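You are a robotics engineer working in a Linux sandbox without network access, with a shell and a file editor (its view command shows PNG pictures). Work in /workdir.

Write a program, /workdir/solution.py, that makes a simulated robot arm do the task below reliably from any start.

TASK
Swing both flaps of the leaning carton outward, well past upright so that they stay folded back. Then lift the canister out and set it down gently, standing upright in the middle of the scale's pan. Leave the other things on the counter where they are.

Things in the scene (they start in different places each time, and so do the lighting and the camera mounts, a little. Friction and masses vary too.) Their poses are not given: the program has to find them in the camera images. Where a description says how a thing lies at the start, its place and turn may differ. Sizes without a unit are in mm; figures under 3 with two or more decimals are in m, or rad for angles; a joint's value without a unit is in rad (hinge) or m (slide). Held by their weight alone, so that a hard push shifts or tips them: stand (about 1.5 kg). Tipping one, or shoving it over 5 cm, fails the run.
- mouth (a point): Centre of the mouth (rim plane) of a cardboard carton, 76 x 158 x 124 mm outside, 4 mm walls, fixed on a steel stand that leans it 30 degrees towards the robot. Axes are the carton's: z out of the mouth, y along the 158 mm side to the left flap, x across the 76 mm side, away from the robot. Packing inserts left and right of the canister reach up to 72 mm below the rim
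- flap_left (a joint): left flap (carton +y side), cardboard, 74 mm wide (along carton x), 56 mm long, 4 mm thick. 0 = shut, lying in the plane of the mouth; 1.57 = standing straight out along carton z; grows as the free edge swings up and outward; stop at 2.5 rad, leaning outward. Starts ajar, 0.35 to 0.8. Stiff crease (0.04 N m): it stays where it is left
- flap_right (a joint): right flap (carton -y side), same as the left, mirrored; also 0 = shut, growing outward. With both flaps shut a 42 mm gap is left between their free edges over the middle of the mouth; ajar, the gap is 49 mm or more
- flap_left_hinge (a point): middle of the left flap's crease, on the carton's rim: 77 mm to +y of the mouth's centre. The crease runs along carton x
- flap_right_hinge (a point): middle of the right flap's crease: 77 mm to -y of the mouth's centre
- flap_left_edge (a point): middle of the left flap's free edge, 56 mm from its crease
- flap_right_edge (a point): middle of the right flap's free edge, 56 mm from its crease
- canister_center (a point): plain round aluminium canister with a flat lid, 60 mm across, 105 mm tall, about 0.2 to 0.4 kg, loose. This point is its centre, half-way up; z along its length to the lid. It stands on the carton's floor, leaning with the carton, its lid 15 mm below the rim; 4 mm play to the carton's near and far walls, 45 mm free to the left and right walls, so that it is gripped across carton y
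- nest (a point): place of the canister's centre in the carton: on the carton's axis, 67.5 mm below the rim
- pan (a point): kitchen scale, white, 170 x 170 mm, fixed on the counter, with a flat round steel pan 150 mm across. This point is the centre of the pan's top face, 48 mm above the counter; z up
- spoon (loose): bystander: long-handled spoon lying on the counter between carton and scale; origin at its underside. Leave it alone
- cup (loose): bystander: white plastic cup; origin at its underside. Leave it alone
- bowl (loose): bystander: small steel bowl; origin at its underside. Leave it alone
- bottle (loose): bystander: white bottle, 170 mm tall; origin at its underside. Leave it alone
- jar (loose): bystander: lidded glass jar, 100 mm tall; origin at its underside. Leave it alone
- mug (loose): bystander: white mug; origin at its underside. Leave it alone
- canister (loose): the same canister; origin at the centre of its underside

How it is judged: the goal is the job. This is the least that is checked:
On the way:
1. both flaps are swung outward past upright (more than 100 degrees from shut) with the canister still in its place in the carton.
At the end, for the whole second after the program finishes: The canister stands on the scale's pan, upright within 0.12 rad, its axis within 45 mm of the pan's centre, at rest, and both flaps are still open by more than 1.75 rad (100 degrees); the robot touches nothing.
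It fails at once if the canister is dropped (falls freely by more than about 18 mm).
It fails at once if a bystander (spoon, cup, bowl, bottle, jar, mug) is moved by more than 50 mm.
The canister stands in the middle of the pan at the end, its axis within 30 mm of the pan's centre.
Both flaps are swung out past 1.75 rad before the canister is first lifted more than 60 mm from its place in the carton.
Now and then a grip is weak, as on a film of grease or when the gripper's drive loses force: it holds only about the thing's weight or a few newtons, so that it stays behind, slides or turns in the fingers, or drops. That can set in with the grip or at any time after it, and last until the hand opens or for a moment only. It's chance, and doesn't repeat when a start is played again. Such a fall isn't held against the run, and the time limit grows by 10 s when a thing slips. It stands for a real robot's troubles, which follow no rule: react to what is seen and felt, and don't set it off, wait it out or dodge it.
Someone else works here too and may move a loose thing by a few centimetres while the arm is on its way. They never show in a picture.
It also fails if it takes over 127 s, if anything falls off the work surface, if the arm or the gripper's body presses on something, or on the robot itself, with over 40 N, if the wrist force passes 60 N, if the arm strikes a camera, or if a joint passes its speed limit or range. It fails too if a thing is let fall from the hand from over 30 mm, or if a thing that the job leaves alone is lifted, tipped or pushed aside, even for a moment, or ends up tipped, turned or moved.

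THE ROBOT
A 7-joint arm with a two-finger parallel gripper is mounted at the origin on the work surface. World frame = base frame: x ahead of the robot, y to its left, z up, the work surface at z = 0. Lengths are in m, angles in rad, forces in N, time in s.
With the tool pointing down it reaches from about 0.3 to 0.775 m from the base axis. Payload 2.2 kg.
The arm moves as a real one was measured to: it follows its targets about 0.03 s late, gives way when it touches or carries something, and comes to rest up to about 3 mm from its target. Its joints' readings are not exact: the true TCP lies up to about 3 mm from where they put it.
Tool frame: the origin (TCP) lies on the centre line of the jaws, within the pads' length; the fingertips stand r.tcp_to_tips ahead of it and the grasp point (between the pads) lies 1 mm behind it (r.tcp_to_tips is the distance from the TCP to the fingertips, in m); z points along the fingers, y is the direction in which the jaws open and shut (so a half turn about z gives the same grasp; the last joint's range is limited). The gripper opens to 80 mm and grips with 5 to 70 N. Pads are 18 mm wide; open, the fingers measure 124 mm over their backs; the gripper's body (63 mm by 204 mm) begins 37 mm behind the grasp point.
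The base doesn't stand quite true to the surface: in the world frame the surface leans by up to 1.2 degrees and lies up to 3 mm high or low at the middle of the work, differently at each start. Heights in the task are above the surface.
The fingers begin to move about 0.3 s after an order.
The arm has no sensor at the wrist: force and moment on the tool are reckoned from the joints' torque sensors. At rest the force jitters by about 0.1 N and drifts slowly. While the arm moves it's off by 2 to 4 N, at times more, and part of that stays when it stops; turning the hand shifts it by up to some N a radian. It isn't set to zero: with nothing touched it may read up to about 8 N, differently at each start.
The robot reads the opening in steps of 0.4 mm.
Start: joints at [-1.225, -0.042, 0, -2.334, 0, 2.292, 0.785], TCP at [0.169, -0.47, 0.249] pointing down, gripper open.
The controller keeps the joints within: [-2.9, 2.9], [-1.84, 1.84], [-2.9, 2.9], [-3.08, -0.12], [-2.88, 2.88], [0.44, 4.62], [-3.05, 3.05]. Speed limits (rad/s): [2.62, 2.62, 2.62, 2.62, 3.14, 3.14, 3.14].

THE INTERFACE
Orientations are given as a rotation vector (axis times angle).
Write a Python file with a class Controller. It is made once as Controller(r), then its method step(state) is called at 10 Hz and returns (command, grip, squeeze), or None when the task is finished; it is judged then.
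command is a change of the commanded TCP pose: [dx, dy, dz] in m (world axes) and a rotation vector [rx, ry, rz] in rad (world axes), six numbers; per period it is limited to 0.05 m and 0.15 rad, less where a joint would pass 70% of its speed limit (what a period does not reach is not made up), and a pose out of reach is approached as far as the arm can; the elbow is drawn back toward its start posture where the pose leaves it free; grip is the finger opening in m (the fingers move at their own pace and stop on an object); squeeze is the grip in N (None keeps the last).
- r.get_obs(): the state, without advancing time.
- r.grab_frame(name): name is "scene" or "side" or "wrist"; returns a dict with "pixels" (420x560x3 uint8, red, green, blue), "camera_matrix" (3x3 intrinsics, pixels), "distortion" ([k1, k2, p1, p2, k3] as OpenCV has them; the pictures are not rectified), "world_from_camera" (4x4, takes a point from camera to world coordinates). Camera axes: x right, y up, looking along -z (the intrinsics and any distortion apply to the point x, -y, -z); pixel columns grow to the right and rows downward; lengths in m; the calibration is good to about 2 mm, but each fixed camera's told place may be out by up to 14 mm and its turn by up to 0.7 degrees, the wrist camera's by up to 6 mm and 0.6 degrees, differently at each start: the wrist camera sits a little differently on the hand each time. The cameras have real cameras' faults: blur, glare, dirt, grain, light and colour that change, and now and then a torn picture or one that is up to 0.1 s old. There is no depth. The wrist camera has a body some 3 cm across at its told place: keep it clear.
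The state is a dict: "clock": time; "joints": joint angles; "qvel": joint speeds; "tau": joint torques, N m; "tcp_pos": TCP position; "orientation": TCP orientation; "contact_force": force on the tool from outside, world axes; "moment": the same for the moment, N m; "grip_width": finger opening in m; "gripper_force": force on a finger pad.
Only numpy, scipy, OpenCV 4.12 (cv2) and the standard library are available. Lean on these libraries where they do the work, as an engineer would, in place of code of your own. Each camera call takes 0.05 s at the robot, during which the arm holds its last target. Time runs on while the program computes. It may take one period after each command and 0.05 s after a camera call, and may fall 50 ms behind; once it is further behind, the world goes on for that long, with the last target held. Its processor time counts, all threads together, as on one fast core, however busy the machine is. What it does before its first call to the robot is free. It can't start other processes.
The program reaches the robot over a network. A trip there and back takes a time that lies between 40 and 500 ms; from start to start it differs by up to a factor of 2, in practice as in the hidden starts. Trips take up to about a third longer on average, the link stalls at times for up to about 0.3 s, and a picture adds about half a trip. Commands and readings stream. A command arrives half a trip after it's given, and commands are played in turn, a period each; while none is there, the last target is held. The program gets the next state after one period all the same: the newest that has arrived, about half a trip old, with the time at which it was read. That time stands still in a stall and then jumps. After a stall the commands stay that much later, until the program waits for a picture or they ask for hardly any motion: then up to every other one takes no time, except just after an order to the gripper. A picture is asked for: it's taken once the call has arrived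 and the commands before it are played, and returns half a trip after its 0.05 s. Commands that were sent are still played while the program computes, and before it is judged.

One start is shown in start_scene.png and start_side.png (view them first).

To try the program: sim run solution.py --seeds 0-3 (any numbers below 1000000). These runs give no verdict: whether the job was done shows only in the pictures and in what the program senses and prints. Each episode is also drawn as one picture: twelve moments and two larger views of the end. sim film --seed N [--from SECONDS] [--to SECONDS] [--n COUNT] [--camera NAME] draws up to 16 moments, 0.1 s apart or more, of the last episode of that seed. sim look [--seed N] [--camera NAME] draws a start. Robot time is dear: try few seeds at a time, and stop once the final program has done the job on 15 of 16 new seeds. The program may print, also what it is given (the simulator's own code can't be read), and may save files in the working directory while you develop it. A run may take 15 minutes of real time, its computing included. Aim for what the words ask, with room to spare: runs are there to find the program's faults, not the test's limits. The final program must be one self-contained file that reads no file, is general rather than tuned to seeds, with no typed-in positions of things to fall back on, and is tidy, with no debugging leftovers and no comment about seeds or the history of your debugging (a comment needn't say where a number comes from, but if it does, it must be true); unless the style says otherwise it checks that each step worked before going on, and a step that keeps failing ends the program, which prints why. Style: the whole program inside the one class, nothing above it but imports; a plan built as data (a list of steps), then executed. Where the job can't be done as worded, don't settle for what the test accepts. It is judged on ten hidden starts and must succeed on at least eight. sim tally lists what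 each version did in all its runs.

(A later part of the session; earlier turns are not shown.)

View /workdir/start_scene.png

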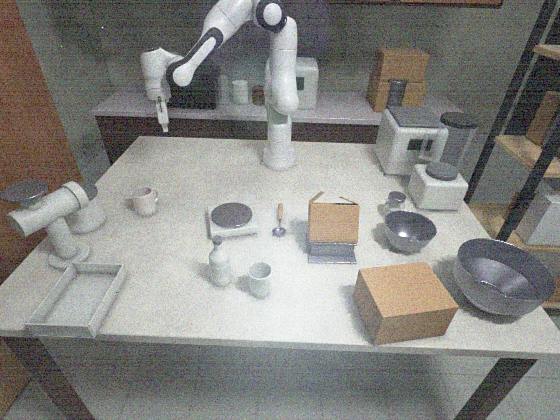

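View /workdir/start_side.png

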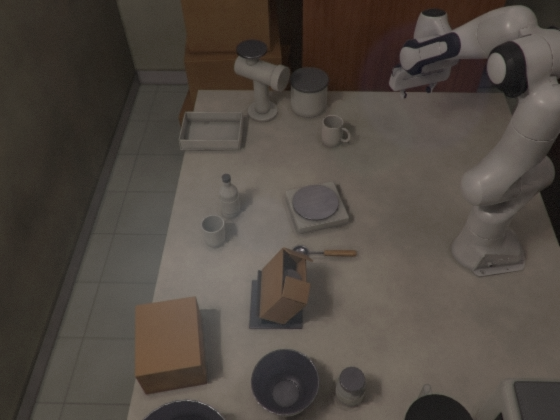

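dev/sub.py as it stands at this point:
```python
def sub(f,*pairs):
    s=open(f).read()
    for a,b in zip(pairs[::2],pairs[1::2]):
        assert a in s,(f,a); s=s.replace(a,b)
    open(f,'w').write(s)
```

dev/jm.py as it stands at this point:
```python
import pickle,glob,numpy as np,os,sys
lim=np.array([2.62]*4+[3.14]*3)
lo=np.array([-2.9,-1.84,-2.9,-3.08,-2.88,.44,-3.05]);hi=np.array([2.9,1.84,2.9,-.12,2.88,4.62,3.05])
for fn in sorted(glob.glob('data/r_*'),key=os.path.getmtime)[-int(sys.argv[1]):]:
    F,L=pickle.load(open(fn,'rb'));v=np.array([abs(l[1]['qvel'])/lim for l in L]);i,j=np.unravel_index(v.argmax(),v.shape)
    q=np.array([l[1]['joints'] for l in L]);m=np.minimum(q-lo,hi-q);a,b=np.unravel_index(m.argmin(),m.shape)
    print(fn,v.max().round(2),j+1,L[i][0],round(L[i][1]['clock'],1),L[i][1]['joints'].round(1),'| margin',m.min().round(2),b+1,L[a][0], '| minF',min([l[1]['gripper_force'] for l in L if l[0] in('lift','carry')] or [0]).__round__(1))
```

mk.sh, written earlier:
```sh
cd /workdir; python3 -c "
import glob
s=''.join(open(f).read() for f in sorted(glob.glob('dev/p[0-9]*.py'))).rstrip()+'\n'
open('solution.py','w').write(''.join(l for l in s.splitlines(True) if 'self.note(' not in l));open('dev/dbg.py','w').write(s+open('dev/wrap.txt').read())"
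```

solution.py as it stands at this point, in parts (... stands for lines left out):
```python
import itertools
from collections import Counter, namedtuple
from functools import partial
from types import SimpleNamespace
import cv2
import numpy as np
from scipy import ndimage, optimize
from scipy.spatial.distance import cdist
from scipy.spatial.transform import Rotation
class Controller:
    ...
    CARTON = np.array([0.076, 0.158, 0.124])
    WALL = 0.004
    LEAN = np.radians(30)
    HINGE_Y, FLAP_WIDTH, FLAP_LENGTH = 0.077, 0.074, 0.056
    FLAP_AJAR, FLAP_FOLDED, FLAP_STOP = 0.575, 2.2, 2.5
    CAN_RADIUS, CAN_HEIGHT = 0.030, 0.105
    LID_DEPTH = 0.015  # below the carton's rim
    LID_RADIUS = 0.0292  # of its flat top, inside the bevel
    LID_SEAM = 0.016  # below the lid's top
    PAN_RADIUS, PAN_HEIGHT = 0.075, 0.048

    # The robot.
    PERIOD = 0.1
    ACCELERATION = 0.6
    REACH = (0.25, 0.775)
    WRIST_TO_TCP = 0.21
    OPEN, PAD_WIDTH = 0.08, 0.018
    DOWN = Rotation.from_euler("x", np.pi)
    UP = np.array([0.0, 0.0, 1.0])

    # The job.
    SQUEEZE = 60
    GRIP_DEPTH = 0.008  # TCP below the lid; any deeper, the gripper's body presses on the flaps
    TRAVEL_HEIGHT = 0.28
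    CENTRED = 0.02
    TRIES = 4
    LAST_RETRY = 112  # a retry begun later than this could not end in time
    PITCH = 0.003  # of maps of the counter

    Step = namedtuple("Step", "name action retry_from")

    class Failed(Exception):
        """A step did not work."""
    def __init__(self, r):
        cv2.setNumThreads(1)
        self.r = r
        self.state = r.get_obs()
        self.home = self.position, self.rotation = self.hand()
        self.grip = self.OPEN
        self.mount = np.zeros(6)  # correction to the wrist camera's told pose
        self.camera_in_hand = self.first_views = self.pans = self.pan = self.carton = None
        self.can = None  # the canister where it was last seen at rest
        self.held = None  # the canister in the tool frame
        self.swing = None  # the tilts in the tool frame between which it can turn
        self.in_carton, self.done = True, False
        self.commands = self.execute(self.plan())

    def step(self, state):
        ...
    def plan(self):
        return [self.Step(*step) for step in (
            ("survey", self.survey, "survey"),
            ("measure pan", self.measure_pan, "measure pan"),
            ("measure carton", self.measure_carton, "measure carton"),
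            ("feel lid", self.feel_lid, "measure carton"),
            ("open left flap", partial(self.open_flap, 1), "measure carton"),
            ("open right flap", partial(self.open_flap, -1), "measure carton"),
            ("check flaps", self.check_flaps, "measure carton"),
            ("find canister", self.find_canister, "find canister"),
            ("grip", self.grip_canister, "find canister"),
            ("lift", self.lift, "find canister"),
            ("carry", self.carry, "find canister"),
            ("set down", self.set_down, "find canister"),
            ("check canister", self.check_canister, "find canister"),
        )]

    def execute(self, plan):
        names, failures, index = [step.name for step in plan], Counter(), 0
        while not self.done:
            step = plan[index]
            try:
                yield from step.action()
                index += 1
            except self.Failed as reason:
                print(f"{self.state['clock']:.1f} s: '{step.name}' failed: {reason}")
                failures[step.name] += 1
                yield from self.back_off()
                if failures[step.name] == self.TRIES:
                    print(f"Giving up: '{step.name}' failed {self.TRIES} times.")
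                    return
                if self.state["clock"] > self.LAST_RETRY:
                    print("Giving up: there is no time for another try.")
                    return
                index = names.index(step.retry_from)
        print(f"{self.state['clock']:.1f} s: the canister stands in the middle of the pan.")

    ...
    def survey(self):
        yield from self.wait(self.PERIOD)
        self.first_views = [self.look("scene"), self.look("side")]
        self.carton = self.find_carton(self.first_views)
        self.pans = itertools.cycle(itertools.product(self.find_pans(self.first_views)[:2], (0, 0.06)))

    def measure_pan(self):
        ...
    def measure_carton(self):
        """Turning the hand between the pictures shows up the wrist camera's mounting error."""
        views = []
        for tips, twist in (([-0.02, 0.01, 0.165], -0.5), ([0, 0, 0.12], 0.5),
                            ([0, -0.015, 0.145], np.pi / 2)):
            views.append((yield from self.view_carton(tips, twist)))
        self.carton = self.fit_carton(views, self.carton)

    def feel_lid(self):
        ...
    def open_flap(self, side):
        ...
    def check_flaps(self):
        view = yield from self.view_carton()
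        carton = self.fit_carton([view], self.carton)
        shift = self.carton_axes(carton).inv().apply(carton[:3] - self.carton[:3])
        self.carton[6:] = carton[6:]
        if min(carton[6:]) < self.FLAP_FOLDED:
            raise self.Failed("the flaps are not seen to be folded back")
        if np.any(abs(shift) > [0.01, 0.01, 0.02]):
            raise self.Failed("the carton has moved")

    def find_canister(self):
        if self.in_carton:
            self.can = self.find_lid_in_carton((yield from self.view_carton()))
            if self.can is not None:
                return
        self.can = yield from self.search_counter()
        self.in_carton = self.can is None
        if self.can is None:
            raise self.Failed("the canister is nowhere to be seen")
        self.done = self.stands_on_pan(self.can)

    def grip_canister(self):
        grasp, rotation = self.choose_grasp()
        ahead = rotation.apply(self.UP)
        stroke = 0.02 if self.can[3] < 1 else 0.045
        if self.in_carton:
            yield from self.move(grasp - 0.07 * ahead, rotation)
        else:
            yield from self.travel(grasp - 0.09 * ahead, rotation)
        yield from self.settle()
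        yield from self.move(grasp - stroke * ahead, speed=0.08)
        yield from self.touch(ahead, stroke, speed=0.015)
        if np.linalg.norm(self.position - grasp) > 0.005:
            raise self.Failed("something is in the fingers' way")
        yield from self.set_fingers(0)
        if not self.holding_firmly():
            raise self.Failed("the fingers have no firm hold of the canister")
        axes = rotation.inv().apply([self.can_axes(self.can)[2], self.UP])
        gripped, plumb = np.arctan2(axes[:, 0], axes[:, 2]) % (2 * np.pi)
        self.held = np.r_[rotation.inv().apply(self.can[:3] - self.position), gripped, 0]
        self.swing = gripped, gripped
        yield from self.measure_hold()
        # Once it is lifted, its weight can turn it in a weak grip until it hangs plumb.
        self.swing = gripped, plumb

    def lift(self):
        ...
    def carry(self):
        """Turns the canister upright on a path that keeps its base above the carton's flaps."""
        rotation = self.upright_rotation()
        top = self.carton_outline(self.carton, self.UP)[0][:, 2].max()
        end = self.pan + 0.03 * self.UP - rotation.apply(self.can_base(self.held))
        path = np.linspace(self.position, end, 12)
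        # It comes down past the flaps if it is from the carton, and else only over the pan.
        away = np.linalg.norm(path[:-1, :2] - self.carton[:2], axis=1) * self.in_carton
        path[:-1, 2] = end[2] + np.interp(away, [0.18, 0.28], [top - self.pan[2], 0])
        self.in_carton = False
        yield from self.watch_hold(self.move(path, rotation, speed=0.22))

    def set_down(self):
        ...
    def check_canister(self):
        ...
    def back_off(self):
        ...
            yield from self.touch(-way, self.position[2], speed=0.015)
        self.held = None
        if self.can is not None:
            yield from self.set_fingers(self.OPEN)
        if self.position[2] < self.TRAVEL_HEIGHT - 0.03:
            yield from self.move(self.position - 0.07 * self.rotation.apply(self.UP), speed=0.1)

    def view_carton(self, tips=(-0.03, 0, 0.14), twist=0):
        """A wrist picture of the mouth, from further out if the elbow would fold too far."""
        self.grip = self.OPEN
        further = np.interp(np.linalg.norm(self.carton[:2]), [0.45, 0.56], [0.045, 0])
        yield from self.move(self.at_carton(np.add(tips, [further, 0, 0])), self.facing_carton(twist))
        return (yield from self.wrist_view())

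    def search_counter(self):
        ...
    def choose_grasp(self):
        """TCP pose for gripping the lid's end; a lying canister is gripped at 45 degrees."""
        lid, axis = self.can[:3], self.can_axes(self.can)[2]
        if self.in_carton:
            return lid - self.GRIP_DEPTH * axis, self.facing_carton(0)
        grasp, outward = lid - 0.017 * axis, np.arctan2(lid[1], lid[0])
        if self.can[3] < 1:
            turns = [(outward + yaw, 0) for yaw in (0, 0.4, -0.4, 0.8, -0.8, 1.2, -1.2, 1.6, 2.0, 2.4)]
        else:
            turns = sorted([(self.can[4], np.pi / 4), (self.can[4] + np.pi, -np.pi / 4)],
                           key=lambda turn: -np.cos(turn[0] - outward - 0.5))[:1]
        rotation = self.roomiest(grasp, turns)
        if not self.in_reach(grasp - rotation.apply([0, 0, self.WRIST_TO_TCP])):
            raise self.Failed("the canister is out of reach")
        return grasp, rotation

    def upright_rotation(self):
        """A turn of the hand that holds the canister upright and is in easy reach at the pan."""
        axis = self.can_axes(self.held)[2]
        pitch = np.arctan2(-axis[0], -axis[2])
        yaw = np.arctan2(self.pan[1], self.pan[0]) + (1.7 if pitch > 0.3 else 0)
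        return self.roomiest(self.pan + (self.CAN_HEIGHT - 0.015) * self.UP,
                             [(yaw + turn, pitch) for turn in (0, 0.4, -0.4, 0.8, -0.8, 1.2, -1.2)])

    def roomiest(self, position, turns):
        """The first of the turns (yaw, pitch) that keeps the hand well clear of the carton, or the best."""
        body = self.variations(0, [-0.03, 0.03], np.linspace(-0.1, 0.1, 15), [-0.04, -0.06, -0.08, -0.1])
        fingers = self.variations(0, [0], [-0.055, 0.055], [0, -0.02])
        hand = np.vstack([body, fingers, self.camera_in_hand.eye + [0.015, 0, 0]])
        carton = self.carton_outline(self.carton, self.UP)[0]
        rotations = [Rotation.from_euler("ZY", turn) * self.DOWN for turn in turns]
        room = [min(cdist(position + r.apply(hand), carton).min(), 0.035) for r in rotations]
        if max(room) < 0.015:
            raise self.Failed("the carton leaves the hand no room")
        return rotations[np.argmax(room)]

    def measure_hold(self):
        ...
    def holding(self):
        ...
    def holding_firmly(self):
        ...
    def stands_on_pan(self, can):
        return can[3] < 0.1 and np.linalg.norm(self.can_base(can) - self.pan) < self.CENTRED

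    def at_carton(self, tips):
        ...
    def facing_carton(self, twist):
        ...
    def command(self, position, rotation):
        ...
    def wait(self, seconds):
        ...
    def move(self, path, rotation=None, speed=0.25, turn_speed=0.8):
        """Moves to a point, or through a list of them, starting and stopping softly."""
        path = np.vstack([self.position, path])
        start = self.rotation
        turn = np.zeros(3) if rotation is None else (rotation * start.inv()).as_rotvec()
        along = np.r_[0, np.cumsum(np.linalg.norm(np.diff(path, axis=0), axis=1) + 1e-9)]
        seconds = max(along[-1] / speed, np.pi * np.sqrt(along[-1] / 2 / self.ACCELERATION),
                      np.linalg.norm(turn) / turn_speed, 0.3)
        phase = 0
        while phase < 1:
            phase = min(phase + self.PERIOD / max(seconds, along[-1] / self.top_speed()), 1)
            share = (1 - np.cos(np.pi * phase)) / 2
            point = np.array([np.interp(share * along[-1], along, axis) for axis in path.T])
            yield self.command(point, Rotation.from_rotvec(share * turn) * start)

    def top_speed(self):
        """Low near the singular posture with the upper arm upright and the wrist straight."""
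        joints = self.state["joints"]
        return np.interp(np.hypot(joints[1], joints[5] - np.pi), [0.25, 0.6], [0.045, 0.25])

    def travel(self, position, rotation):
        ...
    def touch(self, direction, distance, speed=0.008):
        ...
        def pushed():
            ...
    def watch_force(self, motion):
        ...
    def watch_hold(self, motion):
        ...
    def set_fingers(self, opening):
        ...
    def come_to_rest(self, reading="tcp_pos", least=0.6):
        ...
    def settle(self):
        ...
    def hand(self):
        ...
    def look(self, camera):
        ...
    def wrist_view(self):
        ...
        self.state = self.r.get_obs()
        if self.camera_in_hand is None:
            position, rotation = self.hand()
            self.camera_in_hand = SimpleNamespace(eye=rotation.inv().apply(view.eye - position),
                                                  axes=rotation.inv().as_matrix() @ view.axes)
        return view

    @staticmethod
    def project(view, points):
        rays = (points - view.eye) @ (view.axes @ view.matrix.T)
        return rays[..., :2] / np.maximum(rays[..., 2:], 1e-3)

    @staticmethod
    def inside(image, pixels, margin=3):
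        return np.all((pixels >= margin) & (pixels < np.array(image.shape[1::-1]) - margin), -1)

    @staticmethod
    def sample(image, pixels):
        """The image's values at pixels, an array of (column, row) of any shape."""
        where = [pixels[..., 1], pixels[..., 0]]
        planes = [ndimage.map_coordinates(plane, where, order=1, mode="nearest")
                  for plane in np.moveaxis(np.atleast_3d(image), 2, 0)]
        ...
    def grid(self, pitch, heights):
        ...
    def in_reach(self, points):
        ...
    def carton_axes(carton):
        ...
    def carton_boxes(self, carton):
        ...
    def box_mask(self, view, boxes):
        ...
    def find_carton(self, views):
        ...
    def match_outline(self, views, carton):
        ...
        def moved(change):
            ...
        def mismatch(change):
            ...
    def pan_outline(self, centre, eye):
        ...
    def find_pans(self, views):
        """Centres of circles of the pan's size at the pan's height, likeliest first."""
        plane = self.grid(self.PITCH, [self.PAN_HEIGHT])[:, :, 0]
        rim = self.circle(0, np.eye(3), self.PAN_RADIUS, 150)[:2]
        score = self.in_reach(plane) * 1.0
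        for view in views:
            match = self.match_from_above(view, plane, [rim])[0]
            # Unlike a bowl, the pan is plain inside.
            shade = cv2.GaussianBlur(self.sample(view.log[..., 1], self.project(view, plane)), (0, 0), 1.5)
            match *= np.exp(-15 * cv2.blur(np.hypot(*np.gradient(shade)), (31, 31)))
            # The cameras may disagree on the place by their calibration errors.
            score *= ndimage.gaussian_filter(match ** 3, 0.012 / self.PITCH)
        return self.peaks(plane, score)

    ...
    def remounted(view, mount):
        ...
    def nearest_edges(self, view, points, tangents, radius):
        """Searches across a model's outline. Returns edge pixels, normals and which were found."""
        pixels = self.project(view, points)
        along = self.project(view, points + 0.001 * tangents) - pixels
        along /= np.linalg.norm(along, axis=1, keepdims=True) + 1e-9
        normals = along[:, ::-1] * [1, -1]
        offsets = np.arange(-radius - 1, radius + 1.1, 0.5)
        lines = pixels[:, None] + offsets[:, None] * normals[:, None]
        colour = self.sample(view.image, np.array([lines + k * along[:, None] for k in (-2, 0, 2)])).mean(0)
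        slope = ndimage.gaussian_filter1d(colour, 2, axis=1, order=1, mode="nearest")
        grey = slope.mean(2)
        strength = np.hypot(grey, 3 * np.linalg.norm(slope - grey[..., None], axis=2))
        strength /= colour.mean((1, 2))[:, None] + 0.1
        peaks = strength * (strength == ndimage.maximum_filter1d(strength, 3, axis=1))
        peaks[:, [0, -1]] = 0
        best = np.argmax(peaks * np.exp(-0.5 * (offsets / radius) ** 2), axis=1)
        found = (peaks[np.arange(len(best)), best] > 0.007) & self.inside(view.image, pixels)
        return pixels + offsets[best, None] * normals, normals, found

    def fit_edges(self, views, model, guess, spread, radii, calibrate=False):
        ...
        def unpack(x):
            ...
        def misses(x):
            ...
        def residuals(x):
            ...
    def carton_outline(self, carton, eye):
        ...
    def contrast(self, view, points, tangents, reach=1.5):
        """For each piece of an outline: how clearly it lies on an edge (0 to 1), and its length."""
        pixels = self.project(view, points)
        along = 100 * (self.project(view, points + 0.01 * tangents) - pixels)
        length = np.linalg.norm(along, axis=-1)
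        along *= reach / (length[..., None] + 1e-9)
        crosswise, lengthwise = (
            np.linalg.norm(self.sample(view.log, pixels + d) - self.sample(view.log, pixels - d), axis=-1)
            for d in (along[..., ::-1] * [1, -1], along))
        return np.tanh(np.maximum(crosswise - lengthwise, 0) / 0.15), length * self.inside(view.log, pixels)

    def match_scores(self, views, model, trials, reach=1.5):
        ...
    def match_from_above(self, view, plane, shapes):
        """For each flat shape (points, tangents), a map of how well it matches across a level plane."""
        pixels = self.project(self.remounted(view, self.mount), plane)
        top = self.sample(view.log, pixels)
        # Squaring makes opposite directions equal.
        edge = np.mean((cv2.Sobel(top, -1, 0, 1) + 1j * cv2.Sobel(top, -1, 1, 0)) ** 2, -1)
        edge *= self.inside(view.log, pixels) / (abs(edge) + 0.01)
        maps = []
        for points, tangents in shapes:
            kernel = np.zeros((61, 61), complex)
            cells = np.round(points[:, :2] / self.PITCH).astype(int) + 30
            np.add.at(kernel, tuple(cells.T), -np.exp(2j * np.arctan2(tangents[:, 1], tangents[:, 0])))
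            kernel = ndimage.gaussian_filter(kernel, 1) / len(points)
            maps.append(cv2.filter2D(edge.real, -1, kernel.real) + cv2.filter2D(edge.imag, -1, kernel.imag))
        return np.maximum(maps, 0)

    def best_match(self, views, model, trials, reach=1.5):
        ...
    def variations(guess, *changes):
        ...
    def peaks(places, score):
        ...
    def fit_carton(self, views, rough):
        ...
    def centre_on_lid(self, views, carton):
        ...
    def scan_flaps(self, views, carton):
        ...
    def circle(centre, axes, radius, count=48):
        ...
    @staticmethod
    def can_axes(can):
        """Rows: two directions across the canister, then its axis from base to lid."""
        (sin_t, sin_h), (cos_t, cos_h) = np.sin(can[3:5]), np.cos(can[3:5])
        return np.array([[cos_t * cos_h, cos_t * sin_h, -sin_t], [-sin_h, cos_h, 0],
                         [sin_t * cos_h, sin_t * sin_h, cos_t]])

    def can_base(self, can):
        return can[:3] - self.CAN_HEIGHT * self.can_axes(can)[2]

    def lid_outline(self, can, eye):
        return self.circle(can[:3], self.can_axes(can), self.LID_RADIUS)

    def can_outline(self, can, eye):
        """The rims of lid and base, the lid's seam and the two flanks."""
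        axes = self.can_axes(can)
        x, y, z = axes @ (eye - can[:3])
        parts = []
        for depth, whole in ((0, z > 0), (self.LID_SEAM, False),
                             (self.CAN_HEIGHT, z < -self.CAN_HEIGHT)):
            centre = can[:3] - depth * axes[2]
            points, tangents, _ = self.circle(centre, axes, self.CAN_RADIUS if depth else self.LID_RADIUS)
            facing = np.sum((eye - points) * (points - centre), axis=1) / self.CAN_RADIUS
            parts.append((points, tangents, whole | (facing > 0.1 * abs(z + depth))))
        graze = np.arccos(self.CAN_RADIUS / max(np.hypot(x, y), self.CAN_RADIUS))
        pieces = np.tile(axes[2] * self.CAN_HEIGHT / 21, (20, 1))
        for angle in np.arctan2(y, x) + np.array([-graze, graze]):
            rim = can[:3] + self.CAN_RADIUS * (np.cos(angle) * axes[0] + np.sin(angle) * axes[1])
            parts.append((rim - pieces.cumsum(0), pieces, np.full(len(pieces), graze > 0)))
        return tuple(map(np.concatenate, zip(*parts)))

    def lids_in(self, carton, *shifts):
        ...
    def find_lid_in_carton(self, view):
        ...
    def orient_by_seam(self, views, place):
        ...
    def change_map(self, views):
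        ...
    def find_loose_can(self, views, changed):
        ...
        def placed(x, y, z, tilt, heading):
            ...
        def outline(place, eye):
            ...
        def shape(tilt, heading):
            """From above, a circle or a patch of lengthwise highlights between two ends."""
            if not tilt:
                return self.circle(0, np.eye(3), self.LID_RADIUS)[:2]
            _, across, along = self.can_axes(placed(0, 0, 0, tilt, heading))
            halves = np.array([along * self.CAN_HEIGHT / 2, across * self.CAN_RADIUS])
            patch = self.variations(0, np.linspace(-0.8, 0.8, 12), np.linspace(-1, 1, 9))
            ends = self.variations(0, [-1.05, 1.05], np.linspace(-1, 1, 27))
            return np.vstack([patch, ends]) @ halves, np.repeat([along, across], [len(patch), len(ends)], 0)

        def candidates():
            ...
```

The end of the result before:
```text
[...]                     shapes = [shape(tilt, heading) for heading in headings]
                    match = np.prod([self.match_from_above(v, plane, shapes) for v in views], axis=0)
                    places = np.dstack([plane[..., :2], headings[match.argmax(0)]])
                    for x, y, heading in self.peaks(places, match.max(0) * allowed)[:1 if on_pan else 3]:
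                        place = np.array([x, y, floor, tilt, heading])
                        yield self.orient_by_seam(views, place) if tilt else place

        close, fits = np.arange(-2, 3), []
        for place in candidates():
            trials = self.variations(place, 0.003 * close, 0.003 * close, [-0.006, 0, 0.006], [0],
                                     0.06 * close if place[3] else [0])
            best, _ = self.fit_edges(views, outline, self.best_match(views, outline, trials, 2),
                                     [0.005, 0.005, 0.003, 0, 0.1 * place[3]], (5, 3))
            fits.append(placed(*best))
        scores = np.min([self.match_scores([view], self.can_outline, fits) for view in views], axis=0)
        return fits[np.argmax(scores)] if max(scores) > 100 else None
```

```bash
cd /workdir; python3 - <<'E'
import sys;sys.path.insert(0,'dev')
from sub import sub
sub('dev/p0_head.py',"# of its flat top, inside the bevel","# as the lid's top shows in pictures",
"    CENTRED = 0.02\n","    CENTRED = 0.02  # how far from the pan's centre the canister may be left\n")
sub('dev/p2_motion.py',"""            phase = min(phase + self.PERIOD / max(seconds, along[-1] / self.top_speed()), 1)
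""","""            stretch = along[-1] * np.pi / 2 * np.sin(np.pi * (phase + self.PERIOD / seconds / 2))
            phase = min(phase + self.PERIOD / max(seconds, stretch / self.top_speed()), 1)
""","[0.045, 0.25]","[0.055, 0.4]")
sub('dev/p1_plan.py',"""        self.home = self.position, self.rotation = self.hand()
""","""        self.position, self.rotation = self.hand()  # the commanded TCP pose
        self.home = np.r_[self.position[:2], self.TRAVEL_HEIGHT], self.rotation
""","""        yield from self.wait(self.PERIOD)
        self.first_views""","""        \"\"\"Finds carton and pan roughly with the fixed cameras, with the arm out of their way.\"\"\"
        yield from self.travel(*self.home)
        self.first_views""",'self.measure_carton, "measure carton")','self.measure_carton, "survey")',
"""        self.pans = itertools.cycle(itertools.product(self.find_pans(self.first_views)[:2], (0, 0.06)))
""","""        pans = self.find_pans(self.first_views)[:2]
        self.pans = itertools.cycle(itertools.product(pans, (0, 0.06)))
""",
"""            self.can = self.find_lid_in_carton((yield from self.view_carton()))
            if self.can is not None:
                return
""","""            for tips in (self.OVER_MOUTH, (0, 0.02, 0.11)):
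                self.can = self.find_lid_in_carton((yield from self.view_carton(tips)))
                if self.can is not None:
                    return
""","self.view_carton()","self.view_carton(self.OVER_MOUTH)","tips=(-0.03, 0, 0.14), twist","tips, twist",
"0.02 if self.can[3] < 1 else 0.045","0.045 if self.lying(self.can) else 0.02",
"np.linalg.norm(self.position - grasp) > 0.005","np.linalg.norm(self.hand()[0] - grasp) > 0.006",
"""        if self.can[3] < 1:
            turns = [(outward + yaw, 0) for yaw in (0, 0.4, -0.4, 0.8, -0.8, 1.2, -1.2, 1.6, 2.0, 2.4)]
        else:
            turns = sorted([(self.can[4], np.pi / 4), (self.can[4] + np.pi, -np.pi / 4)],
                           key=lambda turn: -np.cos(turn[0] - outward - 0.5))[:1]
""","""        if not self.lying(self.can):
            turns = [(outward + yaw, 0) for yaw in self.YAWS + (1.6, 2.0, 2.4)]
        elif np.cos(self.can[4] - outward - 0.5) > 0:
            turns = [(self.can[4], np.pi / 4)]
        else:  # the same grasp half a turn round, for the sake of the last joint's range
            turns = [(self.can[4] + np.pi, -np.pi / 4)]
""","for turn in (0, 0.4, -0.4, 0.8, -0.8, 1.2, -1.2)]","for turn in self.YAWS]",
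"The first of the turns (yaw, pitch) that keeps the hand well clear of the carton, or the best.","The first turn (yaw, pitch) with the hand well clear of the carton, else the best.",
"""        body = self.variations(0, [-0.03, 0.03], np.linspace(-0.1, 0.1, 15), [-0.04""","""        body = self.variations(0, [-0.03, 0.03], np.linspace(-0.1, 0.1, 15),
                               [-0.04""",
"can[3] < 0.1 and np","not self.lying(can) and np",
"""        print(f"{self.state['clock']:.1f} s: the canister stands in the middle of the pan.")
""","""        offset = 1000 * np.linalg.norm(self.can[:2] - self.pan[:2])
        print(f"Done: flaps at {self.carton[6]:.2f} and {self.carton[7]:.2f} rad, "
              f"canister standing {offset:.0f} mm from the pan's centre.")
""","# It comes down past the flaps if it is from the carton, and else only over the pan.","# Coming from the carton it is carried low once past the flaps, else high up to the pan.")
sub('dev/p0_head.py',"    TRAVEL_HEIGHT = 0.28\n","    TRAVEL_HEIGHT = 0.28\n    OVER_MOUTH = (-0.03, 0, 0.14)  # fingertips in carton axes, for looking into the carton\n    YAWS = (0, 0.4, -0.4, 0.8, -0.8, 1.2, -1.2)  # turns of the hand to try, in order\n")
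sub('dev/p3_coarse.py',"""            shade = cv2.GaussianBlur(self.sample(view.log[..., 1], self.project(view, plane)), (0, 0), 1.5)
""","""            shade = self.sample(view.log[..., 1], self.project(view, plane))
            shade = cv2.GaussianBlur(shade, (0, 0), 1.5)
""")
sub('dev/p4_fine.py',"""        colour = self.sample(view.image, np.array([lines + k * along[:, None] for k in (-2, 0, 2)])).mean(0)
""","""        strips = np.array([lines + k * along[:, None] for k in (-2, 0, 2)])
        colour = self.sample(view.image, strips).mean(0)
""","""        crosswise, lengthwise = (
            np.linalg.norm(self.sample(view.log, pixels + d) - self.sample(view.log, pixels - d), axis=-1)
            for d in (along[..., ::-1] * [1, -1], along))
        return np.tanh(np.maximum(crosswise - lengthwise, 0) / 0.15), length * self.inside(view.log, pixels)
""","""        steps = np.array([along[..., ::-1] * [1, -1], along])
        change = self.sample(view.log, pixels + steps) - self.sample(view.log, pixels - steps)
        crosswise, lengthwise = np.linalg.norm(change, axis=-1)
        contrast = np.tanh(np.maximum(crosswise - lengthwise, 0) / 0.15)
        return contrast, length * self.inside(view.log, pixels)
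""","""            np.add.at(kernel, tuple(cells.T), -np.exp(2j * np.arctan2(tangents[:, 1], tangents[:, 0])))
""","""            directions = np.arctan2(tangents[:, 1], tangents[:, 0])
            np.add.at(kernel, tuple(cells.T), -np.exp(2j * directions))
""","kernel.real) + cv2","kernel.real) +\n                        cv2")
sub('dev/p5_can.py',"""            points, tangents, _ = self.circle(centre, axes, self.CAN_RADIUS if depth else self.LID_RADIUS)
""","""            radius = self.CAN_RADIUS if depth else self.LID_RADIUS
            points, tangents, _ = self.circle(centre, axes, radius)
""","""            return np.vstack([patch, ends]) @ halves, np.repeat([along, across], [len(patch), len(ends)], 0)
""","""            tangents = np.repeat([along, across], [len(patch), len(ends)], 0)
            return np.vstack([patch, ends]) @ halves, tangents
""","    def can_base(","""    @staticmethod
    def lying(can):
        return can[3] > 1

    def can_base(""")
E
sh dev/mk.sh; sim run dev/dbg.py --seeds 26 | cut -c1-150 | tail -8; python3 dev/jm.py 1; sim run solution.py --seeds 100-103
```

```text
    46.0 hold [-0.0012  0.0003 -0.0095  3.1234  0.    ] [-0.0009  0.0002 -0.0093  3.1138  0.    ] [-0.0008  0.0001 -0.0094  3.1137  0.    ] 393.2841 3
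    48.5 room [0.035 0.035 0.035 0.035 0.035 0.035 0.035]
    53.3 hold [-0.0009  0.0002 -0.0093  3.1138  0.    ] [-0.0021 -0.0002 -0.0094  3.1412  0.    ] [-0.0023 -0.0002 -0.0088  3.1432  0.    ] 439.1959 4
    57.9 down [ 0.      0.     -0.0042]
    61.6 final [ 0.0022  0.0007 -0.0052] 0.7292
    Done: flaps at 2.45 and 2.50 rad, canister standing 2 mm from the pan's centre.
seed 26 drawn, picture: /workdir/pics/film_45_26.png
1 run
data/r_3a249b.pkl 0.73 5 lift 47.7 [-0.1  0.   0.4 -2.7 -0.6  3.2  1.3] | margin 0.26 4 measure carton | minF 60.0
seed 100: ran (58.76 s, 1.83 s of it while the program computed)
  peaks (forces smoothed over 0.04 s; joint_speed as a share of its limit): {'wrist_N': 12.42, 'joint_speed': 0.7}
  printed:
    Done: flaps at 2.51 and 2.49 rad, canister standing 2 mm from the pan's centre.
seed 101: ran (62.56 s, 1.88 s of it while the program computed)
  peaks (forces smoothed over 0.04 s; joint_speed as a share of its limit): {'wrist_N': 16.92, 'joint_speed': 0.74}
  printed:
    Done: flaps at 2.50 and 2.47 rad, canister standing 1 mm from the pan's centre.
seed 102: ran (63.58 s, 1.9 s of it while the program computed)
  peaks (forces smoothed over 0.04 s; joint_speed as a share of its limit): {'wrist_N': 13.5, 'joint_speed': 0.75}
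  printed:
    Done: flaps at 2.39 and 2.51 rad, canister standing 2 mm from the pan's centre.
seed 103: ran (64.36 s, 1.85 s of it while the program computed)
  peaks (forces smoothed over 0.04 s; joint_speed as a share of its limit): {'wrist_N': 9.63, 'joint_speed': 0.49}
  printed:
    Done: flaps at 2.52 and 2.43 rad, canister standing 1 mm from the pan's centre.
seed 100 drawn, picture: /workdir/pics/film_49_100.png
seed 101 drawn, picture: /workdir/pics/film_49_101.png
seed 102 drawn, picture: /workdir/pics/film_49_102.png
seed 103 drawn, picture: /workdir/pics/film_49_103.png
4 run
```

View /workdir/pics/film_49_101.png

```bash
cd /workdir; sim run solution.py --seeds 104-109
```

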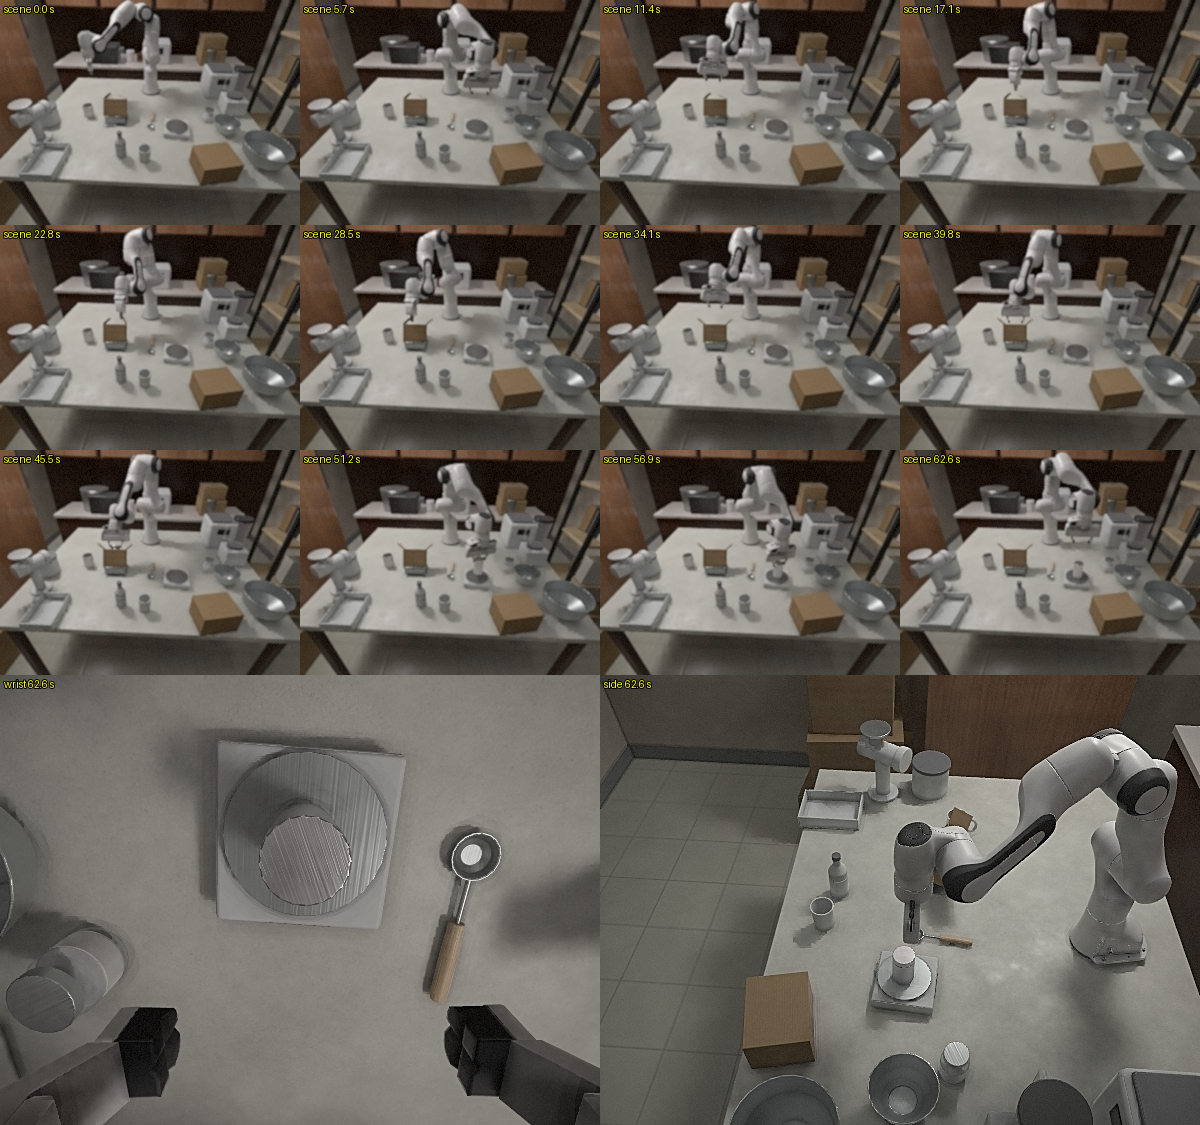

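```text
seed 104: ran (59.74 s, 1.88 s of it while the program computed)
  peaks (forces smoothed over 0.04 s; joint_speed as a share of its limit): {'wrist_N': 9.58, 'joint_speed': 0.63}
  printed:
    Done: flaps at 2.40 and 2.51 rad, canister standing 4 mm from the pan's centre.
seed 105: ran (60.33 s, 1.82 s of it while the program computed)
  peaks (forces smoothed over 0.04 s; joint_speed as a share of its limit): {'wrist_N': 10.94, 'joint_speed': 0.45}
  printed:
    Done: flaps at 2.49 and 2.47 rad, canister standing 3 mm from the pan's centre.
seed 106: ran (62.46 s, 1.9 s of it while the program computed)
  peaks (forces smoothed over 0.04 s; joint_speed as a share of its limit): {'wrist_N': 9.76, 'joint_speed': 0.44}
  printed:
    Done: flaps at 2.47 and 2.49 rad, canister standing 2 mm from the pan's centre.
seed 107: ran (60.47 s, 1.83 s of it while the program computed)
  peaks (forces smoothed over 0.04 s; joint_speed as a share of its limit): {'wrist_N': 9.93, 'joint_speed': 0.48}
  printed:
    Done: flaps at 2.48 and 2.48 rad, canister standing 2 mm from the pan's centre.
seed 108: ran (59.14 s, 1.88 s of it while the program computed)
  peaks (forces smoothed over 0.04 s; joint_speed as a share of its limit): {'wrist_N': 10.84, 'joint_speed': 0.49}
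  printed:
    Done: flaps at 2.49 and 2.48 rad, canister standing 1 mm from the pan's centre.
seed 109: ran (60.53 s, 1.83 s of it while the program computed)
  peaks (forces smoothed over 0.04 s; joint_speed as a share of its limit): {'wrist_N': 10.57, 'joint_speed': 0.46}
  printed:
    Done: flaps at 2.49 and 2.47 rad, canister standing 2 mm from the pan's centre.
seed 104 drawn, picture: /workdir/pics/film_55_104.png
seed 105 drawn, picture: /workdir/pics/film_55_105.png
seed 106 drawn, picture: /workdir/pics/film_55_106.png
seed 107 drawn, picture: /workdir/pics/film_55_107.png
seed 108 drawn, picture: /workdir/pics/film_55_108.png
seed 109 drawn, picture: /workdir/pics/film_55_109.png
6 run
```

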